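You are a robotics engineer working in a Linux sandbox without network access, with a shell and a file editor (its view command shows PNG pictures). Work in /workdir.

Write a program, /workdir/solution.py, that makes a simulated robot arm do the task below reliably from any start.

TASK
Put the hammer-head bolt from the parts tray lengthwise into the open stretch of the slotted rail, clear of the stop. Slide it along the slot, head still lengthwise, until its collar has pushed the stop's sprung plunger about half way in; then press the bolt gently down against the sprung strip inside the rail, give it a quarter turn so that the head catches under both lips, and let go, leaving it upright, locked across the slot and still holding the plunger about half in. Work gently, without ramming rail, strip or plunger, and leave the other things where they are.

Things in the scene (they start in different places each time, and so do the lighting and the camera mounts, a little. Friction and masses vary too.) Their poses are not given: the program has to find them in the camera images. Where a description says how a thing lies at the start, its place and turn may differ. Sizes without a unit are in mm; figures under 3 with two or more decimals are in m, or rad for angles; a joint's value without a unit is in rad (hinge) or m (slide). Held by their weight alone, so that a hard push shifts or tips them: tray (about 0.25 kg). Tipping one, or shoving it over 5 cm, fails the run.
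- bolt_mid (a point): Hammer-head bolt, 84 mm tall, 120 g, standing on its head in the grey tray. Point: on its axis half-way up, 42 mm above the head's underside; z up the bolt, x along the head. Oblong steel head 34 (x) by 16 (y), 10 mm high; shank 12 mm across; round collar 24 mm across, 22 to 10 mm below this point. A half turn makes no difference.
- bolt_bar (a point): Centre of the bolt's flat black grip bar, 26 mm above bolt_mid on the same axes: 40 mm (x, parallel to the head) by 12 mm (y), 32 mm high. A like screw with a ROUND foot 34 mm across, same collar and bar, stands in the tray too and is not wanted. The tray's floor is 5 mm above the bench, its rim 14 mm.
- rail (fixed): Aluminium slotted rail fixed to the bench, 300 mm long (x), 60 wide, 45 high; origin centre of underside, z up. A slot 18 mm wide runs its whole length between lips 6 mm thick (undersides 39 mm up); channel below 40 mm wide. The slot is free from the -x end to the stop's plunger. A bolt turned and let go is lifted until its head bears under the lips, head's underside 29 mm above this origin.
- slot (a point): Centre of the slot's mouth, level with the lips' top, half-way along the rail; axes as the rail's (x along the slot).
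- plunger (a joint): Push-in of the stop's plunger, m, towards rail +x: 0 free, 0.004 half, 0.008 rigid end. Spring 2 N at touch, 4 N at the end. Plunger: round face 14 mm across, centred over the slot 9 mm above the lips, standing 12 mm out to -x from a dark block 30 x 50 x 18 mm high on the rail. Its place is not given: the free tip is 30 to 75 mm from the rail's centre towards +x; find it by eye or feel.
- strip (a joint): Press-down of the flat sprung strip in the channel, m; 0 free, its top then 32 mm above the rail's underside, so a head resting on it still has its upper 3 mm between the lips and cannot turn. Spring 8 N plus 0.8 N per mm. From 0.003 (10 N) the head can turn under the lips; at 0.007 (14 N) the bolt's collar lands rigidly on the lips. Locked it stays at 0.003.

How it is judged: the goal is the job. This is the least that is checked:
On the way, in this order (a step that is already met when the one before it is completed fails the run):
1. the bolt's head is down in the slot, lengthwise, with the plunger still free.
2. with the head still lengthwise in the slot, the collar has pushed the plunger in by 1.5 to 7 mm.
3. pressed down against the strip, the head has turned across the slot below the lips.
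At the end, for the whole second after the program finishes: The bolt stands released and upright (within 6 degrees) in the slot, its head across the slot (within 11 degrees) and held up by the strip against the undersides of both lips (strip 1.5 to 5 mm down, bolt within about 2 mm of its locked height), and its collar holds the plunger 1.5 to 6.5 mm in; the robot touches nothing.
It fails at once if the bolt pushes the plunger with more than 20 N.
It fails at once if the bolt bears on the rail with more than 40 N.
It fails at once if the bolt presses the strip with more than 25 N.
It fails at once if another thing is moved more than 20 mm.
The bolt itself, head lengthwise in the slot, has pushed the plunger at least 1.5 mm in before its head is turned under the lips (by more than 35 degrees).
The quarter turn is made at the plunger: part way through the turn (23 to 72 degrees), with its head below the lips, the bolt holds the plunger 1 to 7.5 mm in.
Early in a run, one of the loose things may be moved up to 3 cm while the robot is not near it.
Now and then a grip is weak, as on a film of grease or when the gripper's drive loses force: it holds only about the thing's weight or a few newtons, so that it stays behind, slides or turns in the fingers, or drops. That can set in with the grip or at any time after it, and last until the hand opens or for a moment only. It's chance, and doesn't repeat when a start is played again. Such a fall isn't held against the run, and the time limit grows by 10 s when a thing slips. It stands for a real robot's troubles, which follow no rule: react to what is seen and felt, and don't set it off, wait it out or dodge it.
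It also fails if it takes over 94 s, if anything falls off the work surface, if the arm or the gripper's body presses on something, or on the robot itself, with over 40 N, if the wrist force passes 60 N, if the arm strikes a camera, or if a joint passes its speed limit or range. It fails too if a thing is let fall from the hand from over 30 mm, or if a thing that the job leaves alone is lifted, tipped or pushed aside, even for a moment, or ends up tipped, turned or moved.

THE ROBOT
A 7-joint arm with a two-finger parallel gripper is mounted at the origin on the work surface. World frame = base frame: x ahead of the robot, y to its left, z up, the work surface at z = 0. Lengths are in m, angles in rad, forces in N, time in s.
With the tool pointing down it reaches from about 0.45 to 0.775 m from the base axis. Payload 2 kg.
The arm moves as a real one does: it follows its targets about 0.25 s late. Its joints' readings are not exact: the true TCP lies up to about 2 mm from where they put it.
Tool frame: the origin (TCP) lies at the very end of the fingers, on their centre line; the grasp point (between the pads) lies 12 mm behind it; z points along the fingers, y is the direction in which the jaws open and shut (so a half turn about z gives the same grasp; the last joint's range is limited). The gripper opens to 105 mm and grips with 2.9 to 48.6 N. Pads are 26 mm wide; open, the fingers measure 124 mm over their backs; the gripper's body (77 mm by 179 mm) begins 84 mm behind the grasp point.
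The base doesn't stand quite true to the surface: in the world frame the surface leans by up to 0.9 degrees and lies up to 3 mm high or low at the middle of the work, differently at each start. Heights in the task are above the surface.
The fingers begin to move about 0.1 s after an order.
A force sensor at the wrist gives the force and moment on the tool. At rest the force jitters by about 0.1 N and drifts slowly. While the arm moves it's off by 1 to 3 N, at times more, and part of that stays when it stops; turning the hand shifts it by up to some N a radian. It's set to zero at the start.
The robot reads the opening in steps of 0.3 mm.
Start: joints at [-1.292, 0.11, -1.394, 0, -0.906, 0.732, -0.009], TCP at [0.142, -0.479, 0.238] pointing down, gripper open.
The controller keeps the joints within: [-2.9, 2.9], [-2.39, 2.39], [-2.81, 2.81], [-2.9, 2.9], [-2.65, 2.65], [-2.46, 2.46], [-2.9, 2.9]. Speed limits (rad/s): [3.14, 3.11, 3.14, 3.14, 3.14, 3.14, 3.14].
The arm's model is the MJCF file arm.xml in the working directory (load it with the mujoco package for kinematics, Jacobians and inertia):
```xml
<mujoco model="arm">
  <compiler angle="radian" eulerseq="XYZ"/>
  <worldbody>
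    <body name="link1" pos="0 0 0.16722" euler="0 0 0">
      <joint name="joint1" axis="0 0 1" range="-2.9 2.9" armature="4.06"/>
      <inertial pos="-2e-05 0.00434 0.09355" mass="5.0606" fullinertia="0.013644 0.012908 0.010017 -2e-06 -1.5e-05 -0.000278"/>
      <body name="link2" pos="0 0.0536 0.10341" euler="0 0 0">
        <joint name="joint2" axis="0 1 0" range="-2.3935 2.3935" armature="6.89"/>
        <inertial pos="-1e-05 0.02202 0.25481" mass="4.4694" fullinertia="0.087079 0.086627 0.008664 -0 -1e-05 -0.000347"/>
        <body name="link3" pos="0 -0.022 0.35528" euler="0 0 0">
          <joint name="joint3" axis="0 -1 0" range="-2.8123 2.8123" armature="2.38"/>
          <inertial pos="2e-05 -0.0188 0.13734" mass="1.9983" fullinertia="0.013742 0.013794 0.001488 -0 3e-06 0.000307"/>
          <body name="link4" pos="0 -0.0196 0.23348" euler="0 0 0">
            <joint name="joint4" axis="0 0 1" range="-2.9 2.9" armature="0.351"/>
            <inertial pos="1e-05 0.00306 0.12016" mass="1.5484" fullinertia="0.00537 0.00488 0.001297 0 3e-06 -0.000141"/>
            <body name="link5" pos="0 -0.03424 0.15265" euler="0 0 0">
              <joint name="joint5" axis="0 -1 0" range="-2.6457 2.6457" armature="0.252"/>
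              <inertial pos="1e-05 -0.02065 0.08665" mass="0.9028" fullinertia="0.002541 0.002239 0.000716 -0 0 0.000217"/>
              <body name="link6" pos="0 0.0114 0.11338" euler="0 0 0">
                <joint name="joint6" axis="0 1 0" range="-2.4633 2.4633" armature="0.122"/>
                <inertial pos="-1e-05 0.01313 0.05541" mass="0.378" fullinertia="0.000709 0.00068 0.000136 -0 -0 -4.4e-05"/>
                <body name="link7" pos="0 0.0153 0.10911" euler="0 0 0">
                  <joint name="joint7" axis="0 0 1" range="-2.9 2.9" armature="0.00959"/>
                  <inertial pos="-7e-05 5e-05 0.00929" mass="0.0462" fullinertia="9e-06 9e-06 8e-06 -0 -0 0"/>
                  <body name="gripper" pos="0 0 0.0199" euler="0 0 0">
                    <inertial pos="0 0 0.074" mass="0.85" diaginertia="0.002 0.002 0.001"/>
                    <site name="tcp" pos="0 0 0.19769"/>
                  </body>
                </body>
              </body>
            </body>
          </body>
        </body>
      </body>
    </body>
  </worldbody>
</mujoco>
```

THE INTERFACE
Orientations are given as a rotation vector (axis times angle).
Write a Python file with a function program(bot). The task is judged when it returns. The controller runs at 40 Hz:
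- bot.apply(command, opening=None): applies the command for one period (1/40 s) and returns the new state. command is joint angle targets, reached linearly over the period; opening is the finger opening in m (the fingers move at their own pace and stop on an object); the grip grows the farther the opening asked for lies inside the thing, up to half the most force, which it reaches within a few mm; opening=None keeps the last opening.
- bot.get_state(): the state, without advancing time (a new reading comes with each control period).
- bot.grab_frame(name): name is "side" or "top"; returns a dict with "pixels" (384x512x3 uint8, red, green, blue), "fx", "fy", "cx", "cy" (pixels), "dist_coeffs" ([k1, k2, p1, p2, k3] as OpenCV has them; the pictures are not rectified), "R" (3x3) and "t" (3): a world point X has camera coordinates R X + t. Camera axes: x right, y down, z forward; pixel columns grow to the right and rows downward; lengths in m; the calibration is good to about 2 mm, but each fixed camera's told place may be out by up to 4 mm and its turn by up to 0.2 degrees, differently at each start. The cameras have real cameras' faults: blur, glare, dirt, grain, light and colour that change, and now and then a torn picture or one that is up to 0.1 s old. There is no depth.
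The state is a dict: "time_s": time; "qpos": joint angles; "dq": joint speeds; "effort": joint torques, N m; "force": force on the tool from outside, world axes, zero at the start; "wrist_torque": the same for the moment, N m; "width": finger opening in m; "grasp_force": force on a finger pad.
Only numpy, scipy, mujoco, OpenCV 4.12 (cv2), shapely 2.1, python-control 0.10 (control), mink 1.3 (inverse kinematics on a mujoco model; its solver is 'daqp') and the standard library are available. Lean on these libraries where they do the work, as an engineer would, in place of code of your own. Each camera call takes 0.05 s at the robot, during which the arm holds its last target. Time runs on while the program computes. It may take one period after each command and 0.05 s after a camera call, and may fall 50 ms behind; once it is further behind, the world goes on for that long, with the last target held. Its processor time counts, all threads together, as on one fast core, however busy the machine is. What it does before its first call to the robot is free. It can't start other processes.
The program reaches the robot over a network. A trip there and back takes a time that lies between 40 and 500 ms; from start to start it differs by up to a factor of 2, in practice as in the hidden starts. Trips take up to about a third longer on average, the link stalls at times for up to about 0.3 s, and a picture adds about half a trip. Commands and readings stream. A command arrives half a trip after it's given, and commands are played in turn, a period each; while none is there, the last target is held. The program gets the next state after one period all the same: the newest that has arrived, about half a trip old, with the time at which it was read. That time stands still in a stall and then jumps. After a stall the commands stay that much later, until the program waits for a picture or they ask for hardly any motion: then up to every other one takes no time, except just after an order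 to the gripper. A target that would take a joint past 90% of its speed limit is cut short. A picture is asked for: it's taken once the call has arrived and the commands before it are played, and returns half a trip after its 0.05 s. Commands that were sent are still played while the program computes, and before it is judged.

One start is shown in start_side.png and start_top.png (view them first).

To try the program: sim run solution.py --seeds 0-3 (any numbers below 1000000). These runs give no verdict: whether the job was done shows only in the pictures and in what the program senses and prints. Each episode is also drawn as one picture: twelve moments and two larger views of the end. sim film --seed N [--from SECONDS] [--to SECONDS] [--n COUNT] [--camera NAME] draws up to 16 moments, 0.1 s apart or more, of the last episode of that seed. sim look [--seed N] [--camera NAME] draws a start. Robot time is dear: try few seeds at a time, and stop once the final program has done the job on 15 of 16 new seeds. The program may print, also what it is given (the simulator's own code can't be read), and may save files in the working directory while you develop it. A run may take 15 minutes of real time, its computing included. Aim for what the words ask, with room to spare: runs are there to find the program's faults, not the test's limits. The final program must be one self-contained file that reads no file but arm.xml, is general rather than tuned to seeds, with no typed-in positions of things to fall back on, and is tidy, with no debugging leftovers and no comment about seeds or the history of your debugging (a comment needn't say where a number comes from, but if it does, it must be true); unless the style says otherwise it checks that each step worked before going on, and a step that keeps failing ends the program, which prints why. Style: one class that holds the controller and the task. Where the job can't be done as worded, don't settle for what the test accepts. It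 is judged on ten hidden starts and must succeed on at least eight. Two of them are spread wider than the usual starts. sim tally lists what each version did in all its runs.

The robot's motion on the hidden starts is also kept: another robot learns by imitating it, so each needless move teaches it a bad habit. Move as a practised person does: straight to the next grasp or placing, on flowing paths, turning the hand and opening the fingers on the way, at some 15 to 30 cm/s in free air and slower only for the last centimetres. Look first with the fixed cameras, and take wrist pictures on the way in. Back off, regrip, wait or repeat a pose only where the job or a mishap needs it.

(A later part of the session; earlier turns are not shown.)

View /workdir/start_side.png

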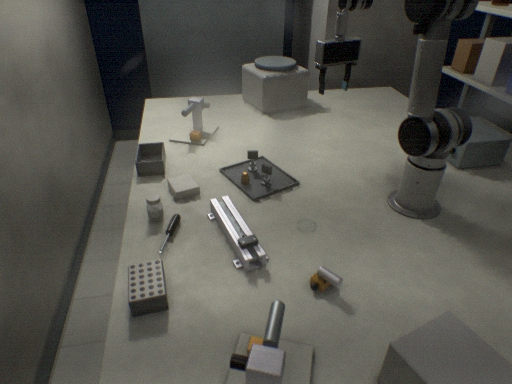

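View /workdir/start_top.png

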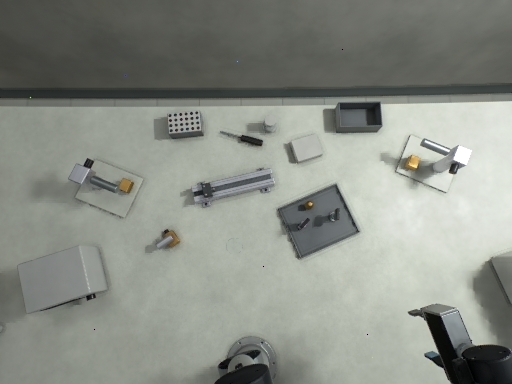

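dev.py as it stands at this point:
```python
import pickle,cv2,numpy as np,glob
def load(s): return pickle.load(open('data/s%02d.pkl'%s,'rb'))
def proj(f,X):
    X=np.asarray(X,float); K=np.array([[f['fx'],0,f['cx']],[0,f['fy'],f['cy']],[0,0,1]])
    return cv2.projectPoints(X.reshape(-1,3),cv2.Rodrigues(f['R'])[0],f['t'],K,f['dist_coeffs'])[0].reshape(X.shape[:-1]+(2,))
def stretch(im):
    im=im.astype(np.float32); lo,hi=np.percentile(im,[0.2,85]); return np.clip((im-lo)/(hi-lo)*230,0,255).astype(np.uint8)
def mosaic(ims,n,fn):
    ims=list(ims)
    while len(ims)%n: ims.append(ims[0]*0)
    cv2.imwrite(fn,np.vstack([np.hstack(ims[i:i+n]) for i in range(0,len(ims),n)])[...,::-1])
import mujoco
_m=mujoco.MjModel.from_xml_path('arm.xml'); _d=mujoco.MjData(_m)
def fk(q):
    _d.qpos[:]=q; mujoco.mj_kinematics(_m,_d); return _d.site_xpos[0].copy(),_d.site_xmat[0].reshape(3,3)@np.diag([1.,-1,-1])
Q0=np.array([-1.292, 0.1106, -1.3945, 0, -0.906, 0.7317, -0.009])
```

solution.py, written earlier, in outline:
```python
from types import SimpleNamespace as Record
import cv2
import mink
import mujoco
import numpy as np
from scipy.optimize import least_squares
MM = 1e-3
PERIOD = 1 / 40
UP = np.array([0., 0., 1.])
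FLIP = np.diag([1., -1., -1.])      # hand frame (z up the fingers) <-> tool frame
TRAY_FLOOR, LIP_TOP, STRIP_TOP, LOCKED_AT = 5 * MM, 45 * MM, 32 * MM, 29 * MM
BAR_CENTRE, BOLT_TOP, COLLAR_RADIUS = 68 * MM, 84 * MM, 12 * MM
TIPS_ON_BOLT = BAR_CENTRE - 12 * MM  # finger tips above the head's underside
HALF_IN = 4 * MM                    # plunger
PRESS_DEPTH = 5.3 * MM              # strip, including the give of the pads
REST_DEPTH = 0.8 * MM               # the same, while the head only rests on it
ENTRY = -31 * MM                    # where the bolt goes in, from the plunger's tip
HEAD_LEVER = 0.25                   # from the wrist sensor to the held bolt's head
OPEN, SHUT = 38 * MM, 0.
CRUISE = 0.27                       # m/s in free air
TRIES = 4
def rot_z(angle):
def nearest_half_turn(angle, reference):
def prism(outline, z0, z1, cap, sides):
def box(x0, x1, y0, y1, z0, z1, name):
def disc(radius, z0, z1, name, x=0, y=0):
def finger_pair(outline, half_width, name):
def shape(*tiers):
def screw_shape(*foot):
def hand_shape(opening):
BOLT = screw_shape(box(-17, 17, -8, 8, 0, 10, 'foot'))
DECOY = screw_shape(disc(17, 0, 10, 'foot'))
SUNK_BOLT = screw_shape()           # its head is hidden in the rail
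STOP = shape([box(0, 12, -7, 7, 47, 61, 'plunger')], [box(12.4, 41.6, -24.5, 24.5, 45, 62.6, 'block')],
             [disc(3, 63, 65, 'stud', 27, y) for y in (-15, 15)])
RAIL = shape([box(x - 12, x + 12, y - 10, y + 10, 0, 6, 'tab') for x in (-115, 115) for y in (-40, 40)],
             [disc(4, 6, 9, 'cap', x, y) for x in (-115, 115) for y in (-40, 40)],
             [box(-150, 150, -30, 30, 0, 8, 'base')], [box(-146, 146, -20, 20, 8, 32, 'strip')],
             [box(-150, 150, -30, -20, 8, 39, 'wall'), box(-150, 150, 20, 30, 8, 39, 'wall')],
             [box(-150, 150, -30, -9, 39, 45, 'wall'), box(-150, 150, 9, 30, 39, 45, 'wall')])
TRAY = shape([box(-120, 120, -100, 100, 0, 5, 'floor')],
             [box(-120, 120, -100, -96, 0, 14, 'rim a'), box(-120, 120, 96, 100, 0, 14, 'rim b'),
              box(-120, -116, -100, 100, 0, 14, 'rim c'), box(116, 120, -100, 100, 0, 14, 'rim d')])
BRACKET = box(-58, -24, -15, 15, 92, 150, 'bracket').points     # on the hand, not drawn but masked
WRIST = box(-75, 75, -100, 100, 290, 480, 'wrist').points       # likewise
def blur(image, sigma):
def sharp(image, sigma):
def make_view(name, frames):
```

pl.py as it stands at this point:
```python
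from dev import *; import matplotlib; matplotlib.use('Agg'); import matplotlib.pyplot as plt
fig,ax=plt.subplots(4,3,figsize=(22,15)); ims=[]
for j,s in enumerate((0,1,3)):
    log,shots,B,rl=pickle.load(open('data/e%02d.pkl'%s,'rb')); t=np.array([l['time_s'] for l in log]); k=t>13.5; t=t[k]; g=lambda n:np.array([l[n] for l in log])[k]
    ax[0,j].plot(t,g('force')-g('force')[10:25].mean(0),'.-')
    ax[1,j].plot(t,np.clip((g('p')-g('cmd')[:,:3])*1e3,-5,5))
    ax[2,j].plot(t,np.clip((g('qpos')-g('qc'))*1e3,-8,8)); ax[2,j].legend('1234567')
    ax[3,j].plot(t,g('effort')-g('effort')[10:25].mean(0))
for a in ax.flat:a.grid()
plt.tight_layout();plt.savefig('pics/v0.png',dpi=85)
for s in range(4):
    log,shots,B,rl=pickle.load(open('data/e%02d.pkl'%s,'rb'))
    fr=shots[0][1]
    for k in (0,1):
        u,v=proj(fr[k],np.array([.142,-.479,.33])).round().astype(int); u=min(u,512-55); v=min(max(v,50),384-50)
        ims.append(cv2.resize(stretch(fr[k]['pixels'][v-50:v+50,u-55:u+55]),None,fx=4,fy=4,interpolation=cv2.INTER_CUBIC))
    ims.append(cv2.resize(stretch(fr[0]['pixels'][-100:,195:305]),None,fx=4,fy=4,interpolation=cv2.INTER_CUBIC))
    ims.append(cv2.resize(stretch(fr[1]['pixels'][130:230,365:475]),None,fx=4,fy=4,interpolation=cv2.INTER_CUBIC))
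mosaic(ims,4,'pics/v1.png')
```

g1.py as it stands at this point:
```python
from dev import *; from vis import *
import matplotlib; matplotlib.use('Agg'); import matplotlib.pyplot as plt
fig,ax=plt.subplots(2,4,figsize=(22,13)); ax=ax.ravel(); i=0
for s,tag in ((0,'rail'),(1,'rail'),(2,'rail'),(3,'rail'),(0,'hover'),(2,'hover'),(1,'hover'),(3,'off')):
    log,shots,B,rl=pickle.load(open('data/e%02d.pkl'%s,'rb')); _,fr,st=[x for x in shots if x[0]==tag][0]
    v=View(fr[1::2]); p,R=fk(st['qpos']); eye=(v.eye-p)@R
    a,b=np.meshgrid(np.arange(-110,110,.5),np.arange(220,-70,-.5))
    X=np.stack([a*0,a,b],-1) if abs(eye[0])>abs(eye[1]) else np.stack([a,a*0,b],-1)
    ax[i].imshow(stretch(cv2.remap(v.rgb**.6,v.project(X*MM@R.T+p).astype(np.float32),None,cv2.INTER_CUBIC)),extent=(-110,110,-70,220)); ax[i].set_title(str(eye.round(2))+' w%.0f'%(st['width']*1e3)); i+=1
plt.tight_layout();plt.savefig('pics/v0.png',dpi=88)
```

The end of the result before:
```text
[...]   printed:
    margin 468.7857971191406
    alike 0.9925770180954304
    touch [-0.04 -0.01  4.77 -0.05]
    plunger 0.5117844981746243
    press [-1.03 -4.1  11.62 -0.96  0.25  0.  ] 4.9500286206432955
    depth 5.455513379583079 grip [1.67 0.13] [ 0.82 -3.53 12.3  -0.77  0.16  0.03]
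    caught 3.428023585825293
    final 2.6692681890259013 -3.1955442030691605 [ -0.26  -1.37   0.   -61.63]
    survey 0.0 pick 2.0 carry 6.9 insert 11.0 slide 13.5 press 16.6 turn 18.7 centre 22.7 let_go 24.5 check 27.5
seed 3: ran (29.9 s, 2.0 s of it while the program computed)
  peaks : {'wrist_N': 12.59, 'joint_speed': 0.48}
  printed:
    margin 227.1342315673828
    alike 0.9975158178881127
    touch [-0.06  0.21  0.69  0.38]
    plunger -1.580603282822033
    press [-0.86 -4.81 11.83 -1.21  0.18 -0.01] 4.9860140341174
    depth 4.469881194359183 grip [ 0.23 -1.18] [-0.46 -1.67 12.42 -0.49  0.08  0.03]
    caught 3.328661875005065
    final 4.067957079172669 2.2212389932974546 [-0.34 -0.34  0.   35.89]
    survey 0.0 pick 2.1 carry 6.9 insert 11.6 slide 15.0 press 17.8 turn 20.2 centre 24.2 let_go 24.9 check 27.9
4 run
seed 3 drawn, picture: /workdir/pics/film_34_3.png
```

```bash
cd /workdir; cat > pl.py <<'E'
import sys
from dev import *; from solution import *; import matplotlib; matplotlib.use('Agg'); import matplotlib.pyplot as plt
S=[int(a) for a in sys.argv[1:]]
fig,ax=plt.subplots(4,len(S),figsize=(22,15),squeeze=False); ims=[]
for j,s in enumerate(S):
    rec,frames,marks,u=pickle.load(open('data/r%d.pkl'%s,'rb')); M=dict(marks[::-1])
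    rec=[r for r in rec if M.get('insert',0)<r['time_s']<M.get('check',99)-.5]; g=lambda n:np.array([l[n] for l in rec]); t=g('time_s')
    Rr=rot_z(u['rail'][2]); P=np.array([fk(q)[0] for q in g('qpos')]); o=np.r_[u['rail'][:2],0]+Rr[:,0]*-.012
    ax[0,j].plot(t,(g('force')-g('zero')[:,:3])@Rr); ax[0,j].set_title(s)
    T=g('wrist_torque')-g('zero')[:,3:]; ax[1,j].plot(t,np.c_[-T[:,1],T[:,0],T[:,2]*2.5]@Rr/.25); ax[1,j].plot(t,g('width')*1e3-12,'k'); ax[1,j].set_ylim(-7,7)
    z0=P[:,2].min()+.005
    ax[2,j].plot(t,(P-o-[0,0,z0])@Rr*1e3); ax[2,j].set_prop_cycle(None); ax[2,j].plot(t,(g('cmd')[:,:3]-o-[0,0,z0])@Rr*1e3,':'); ax[2,j].set_ylim(-10,10)
    ax[3,j].plot(t,g('qpos')[:,6]); ax[3,j].plot(t,g('grasp_force')/10)
    for a in ax[:,j]:
        a.grid()
        for n,x in marks:
            if x>t[0]: a.axvline(x,c='k',lw=.5)
    sd=[f for f in frames if f[0]=='side']
    for k in range(1,len(sd)//3):
        v=make_view('side',[f[1] for f in sd[3*k:3*k+3]]); p=fk(sd[3*k+2][2]['qpos'])[0]
        a,b=project(v,p-[0,0,.035]).round().astype(int)
        if k>1 and k<6: ims.append(cv2.resize(stretch(v.rgb[b-32:b+32,a-26:a+26]**.7),None,fx=6,fy=6,interpolation=cv2.INTER_CUBIC))
plt.tight_layout();plt.savefig('pics/v0.png',dpi=85); mosaic(ims,6,'pics/v1.png')
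E
python pl.py 0 1 2 3
```

View /workdir/pics/v0.png

View /workdir/pics/v1.png

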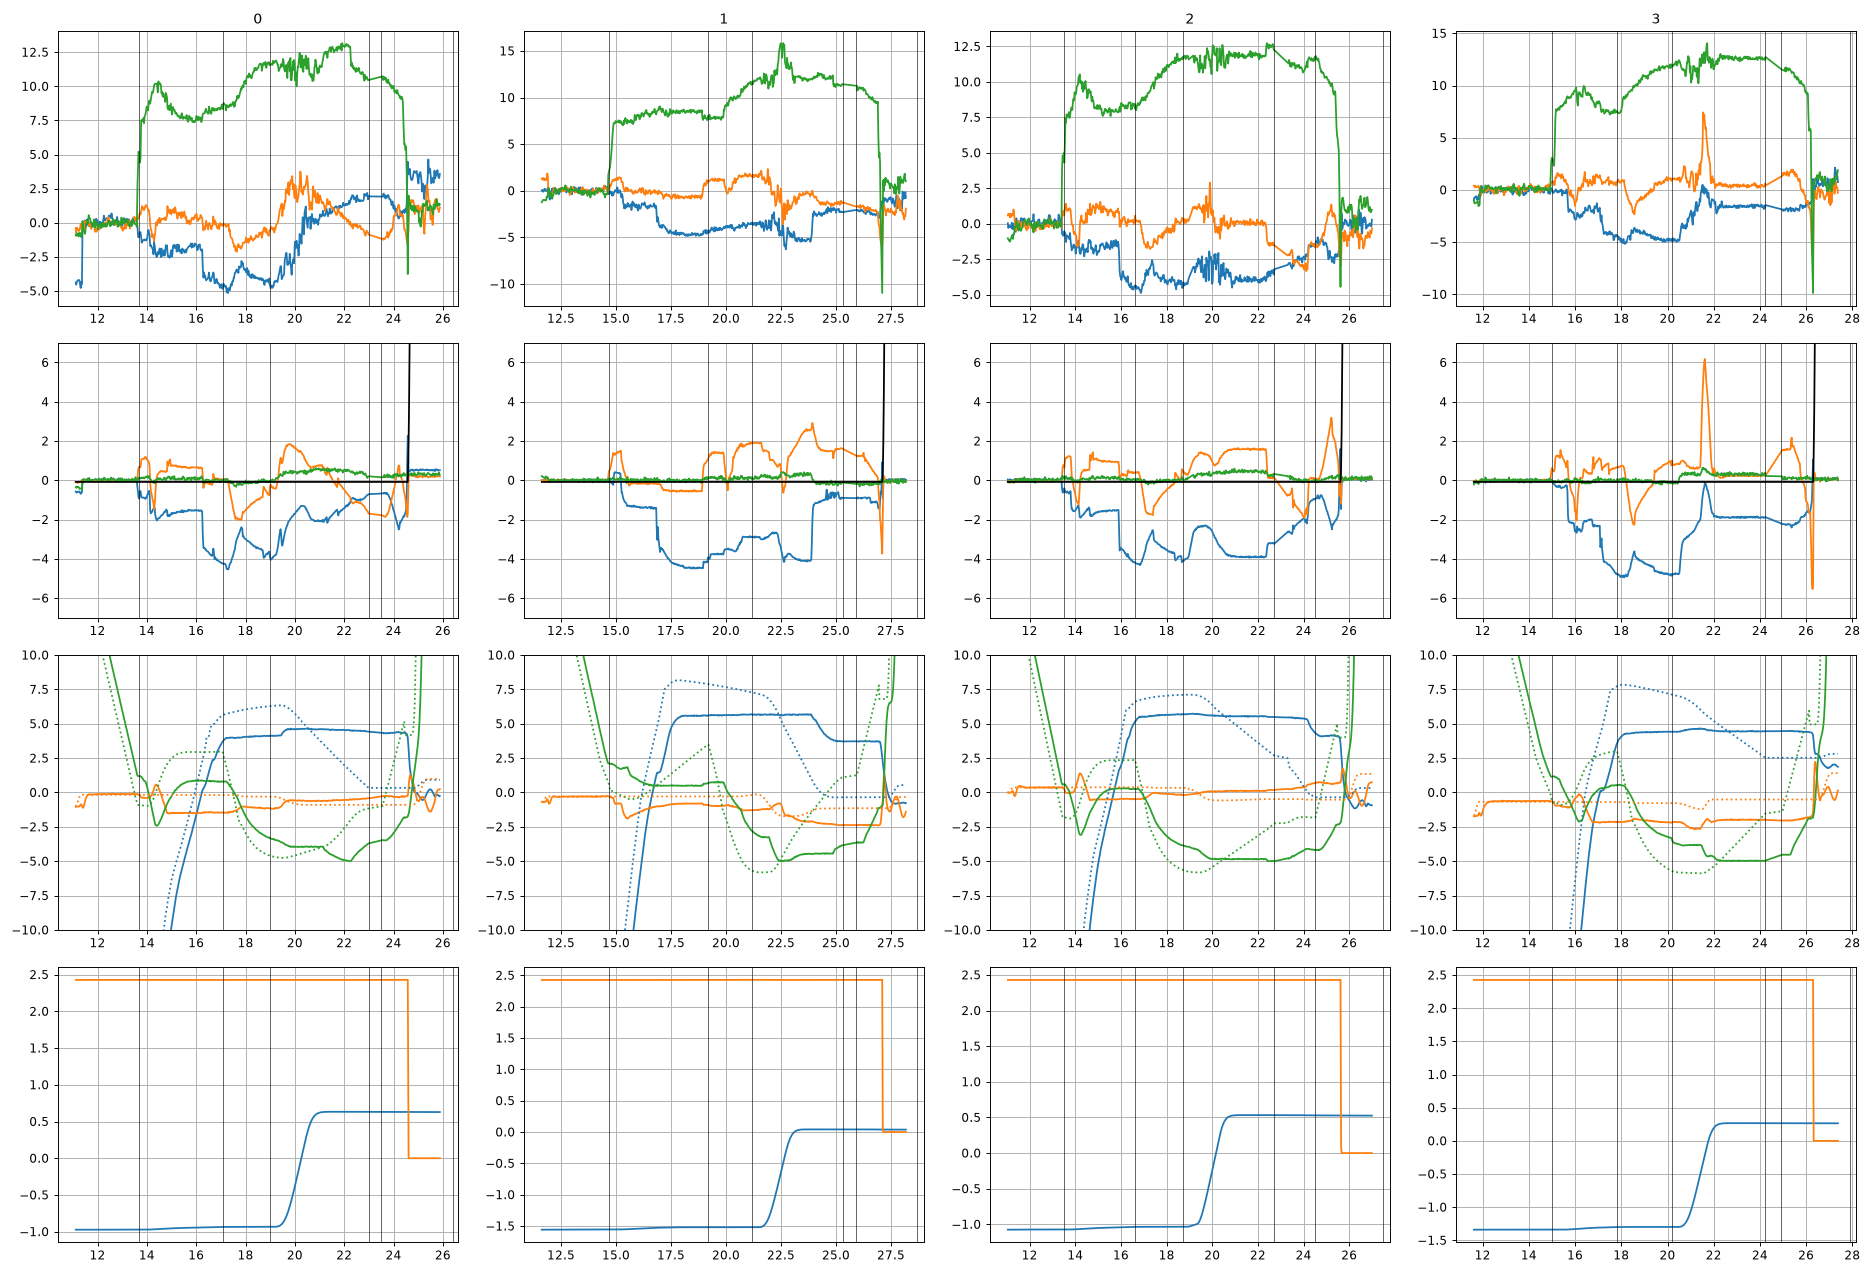

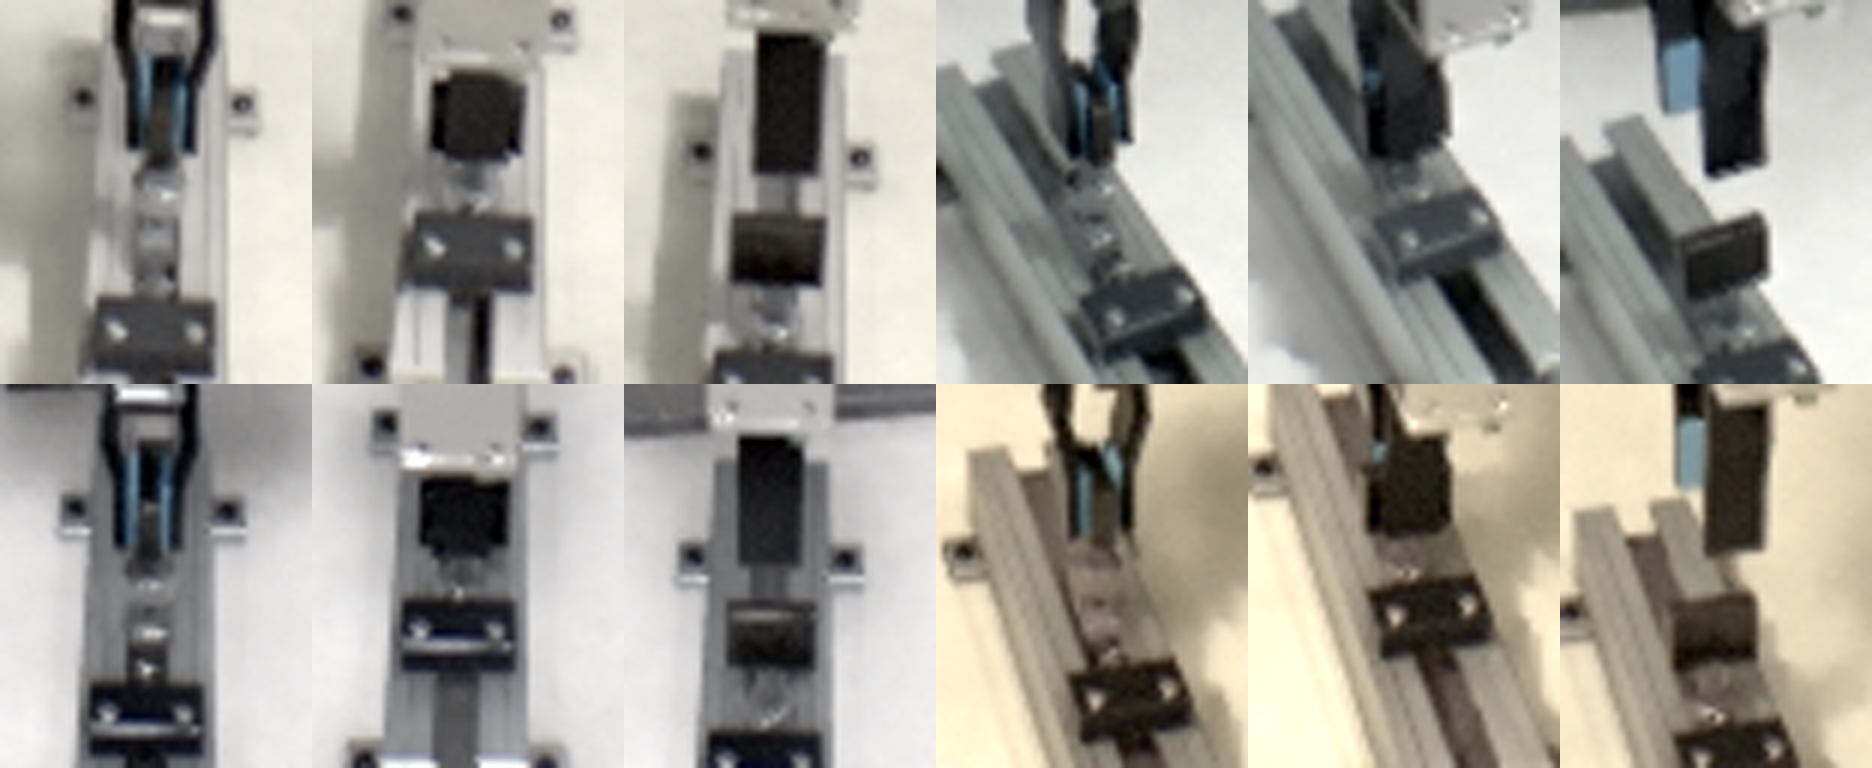

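```bash
cd /workdir; cat > rp.py <<'E'
import sys
from dev import *; from solution import *
np.set_printoptions(suppress=True,linewidth=220,precision=1)
for s in map(int,sys.argv[1:]):
    rec,frames,marks,U=pickle.load(open('data/r%d.pkl'%s,'rb')); M=dict(marks)
    class B:
        i=0; st=frames[0][2]
        def get_state(s): return s.st
        def grab_frame(s,n): nn,f,s.st=frames[s.i]; s.i+=1; assert n==nn; return f
    L=BoltLocker(B()); L.survey(); u0=dict(L.unknowns)
    v=L.look('side'); L.sight_hand(v); L.solve()
    at=lambda t:[r for r in rec if r['time_s']<=t][-1]
    L.take(at(M['carry'])); L.new_grip()
    bolt, underside, x = L.bolt, L.held(L.pose, 0.), L.rotation[:, 0]
    L.facts.append(lambda u: np.array([x, UP]) @ (underside(u) - L.on_bench(u, u[bolt], TRAY_FLOOR)) / (.6 * MM)); L.solve()
    g0=L.unknowns[L.grip].copy(); z0=L.hand_for(ENTRY,STRIP_TOP,0)[2]
    L.sight_held_bolt(); z1=L.hand_for(ENTRY,STRIP_TOP,0)[2]
    f=[r for r in rec if r['time_s']>M['insert']+.6 and r['time_s']<M['slide']+.2 and r['force'][2]-r['zero'][2]<1][-1]; zt=fk(f['qpos'])[0][2]
    u=L.unknowns
    print(s,'dz',np.array([zt-z0,zt-z1])*1e3,'grip',g0*1e3,u[L.grip]*1e3,'bench',u['bench']*1e3,'final',U['bench']*1e3,'top',u['top']*1e3,'side',u['side']*1e3,'rail',(U['rail']-u['rail'])*1e3)
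    print('   ',*[np.array(f(u)) for f in L.facts[2:]],'|',*[f(u)*10 for f in L.hand_sightings])
E
export OMP_NUM_THREADS=1 OPENBLAS_NUM_THREADS=1; python rp.py 0 1 2 3
cat > idn.py <<'E'
from dev import *; import matplotlib; matplotlib.use('Agg'); import matplotlib.pyplot as plt
fig,ax=plt.subplots(2,7,figsize=(24,10))
for s in range(4):
    log=pickle.load(open('data/e%02d.pkl'%s,'rb'))[0]; g=lambda n:np.array([l[n] for l in log]); q=g('qpos'); G=[]
    for x in q: _d.qpos[:]=x; _d.qvel[:]=0; mujoco.mj_forward(_m,_d); G.append(_d.qfrc_bias.copy())
    tau=g('effort')-np.array(G); dq=g('dq')
    for j in range(7):
        ax[0,j].plot(dq[:,j],tau[:,j],'.',ms=3); ax[0,j].set_xlim(-.1,.1); ax[0,j].grid(True)
        if s in(0,2,3):
            k=(g('force')[:,2]>5)&(g('time_s')>14); ax[1,j].plot((g('qc')-q)[k,j]*1e3,tau[k,j],'.-'); ax[1,j].grid(True)
plt.tight_layout();plt.savefig('pics/v0.png',dpi=80)
E
python idn.py
```

View /workdir/pics/v0.png

```text
margin 356.5968475341797
0 dz [4.4 3.7] grip [ 0.2 -0.4] [ 0.  -1.8] bench [-0.5  1.3  3.4] final [ 2.1  0.3 10.5] top [-1.9 -1.  -0.7  1.1 -0.4  0.5] side [-0.6  0.1  0.7 -0.3  1.   0.4] rail [0.8 4.  0.9]
    [0. 0.] [-0.   0.1] [-0. -0.] [ 0.  -0.1] [0.3 0. ] [-0.4  0.3] [-0.1  0.1] [-0.2 -0.1] [ 0.  -0.5] [-0.2 -0.2] [ 0.2 -0.3] | [-0.1 -0.7] [0.6 0.8] [-1.  -2.1] [0.1 0.2]
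margin 242.63868713378906
1 dz [1.8 1.8] grip [ 0.3 -0.3] [ 1.7 -1.6] bench [-2.  -3.6 -4.6] final [-0.6 -0.5 -1.4] top [ 1.7 -3.7  1.5 -1.  -1.6 -0.2] side [-1.2 -2.1 -0.2  0.4  0.7 -0. ] rail [-0.1 -0.6  0. ]
    [ 0.1 -0.1] [ 0.  -0.1] [-0.1  0.1] [-0.   0.1] [0.4 0.3] [0.  0.2] [-0.   0.1] [-0.1 -0.1] [ 0.4 -0.4] [ 0.3 -0.1] [ 1.5 -0.2] | [ 0.2 -0.3] [-1.   1.9] [-0.3 -1.6] [-0.6  0.1]
margin 468.7857971191406
2 dz [3.1 5. ] grip [ 0.4 -0.4] [1.  0.9] bench [-2.4  4.5  2.2] final [-0.8  4.5 12.8] top [-2.6  1.1  1.1  1.8  0.8  1.3] side [-4.4  0.2  1.4 -2.5 -1.3 -0.2] rail [0.9 2.3 0.1]
    [-0.   0.2] [ 0. -0.] [ 0.  -0.2] [0.1 0. ] [-0.1  0.2] [ 0.5 -0.8] [-0.6 -0.1] [-0.  -1.3] [0.2 0.2] [0.5 0.7] [-0.   0.8] | [ 1.7 -0.4] [-1.7  1.9] [ 0.2 -0.6] [0.2 0. ]
margin 227.1342315673828
3 dz [1.3 0.8] grip [ 0.2 -0.4] [ 0.2 -0.4] bench [-3.6  1.9  6.3] final [-3.8  2.5  7.5] top [-0.3  1.6 -0.8  0.5  1.3  0.7] side [-2.1 -2.4 -1.3  1.7  2.   0.5] rail [-0.8 -0.9  0.6]
    [0.3 0.2] [ 0.  -0.1] [-0.3 -0.2] [0.  0.1] [-0.   0.1] [-0.4 -0.3] [-0.1  0.2] [-0.3 -0. ] [ 0.  -0.1] [-0.2 -0.1] [-0.4 -0.1] | [ 0.5 -1.2] [-1.1  3.6] [-0.5  0.6] [ 0.6 -0. ]
Traceback (most recent call last):
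  File "/workdir/idn.py", line 5, in <module>
    for x in q: _d.qpos[:]=x; _d.qvel[:]=0; mujoco.mj_forward(_m,_d); G.append(_d.qfrc_bias.copy())
                ^^
NameError: name '_d' is not defined. Did you mean: 'id'?
```

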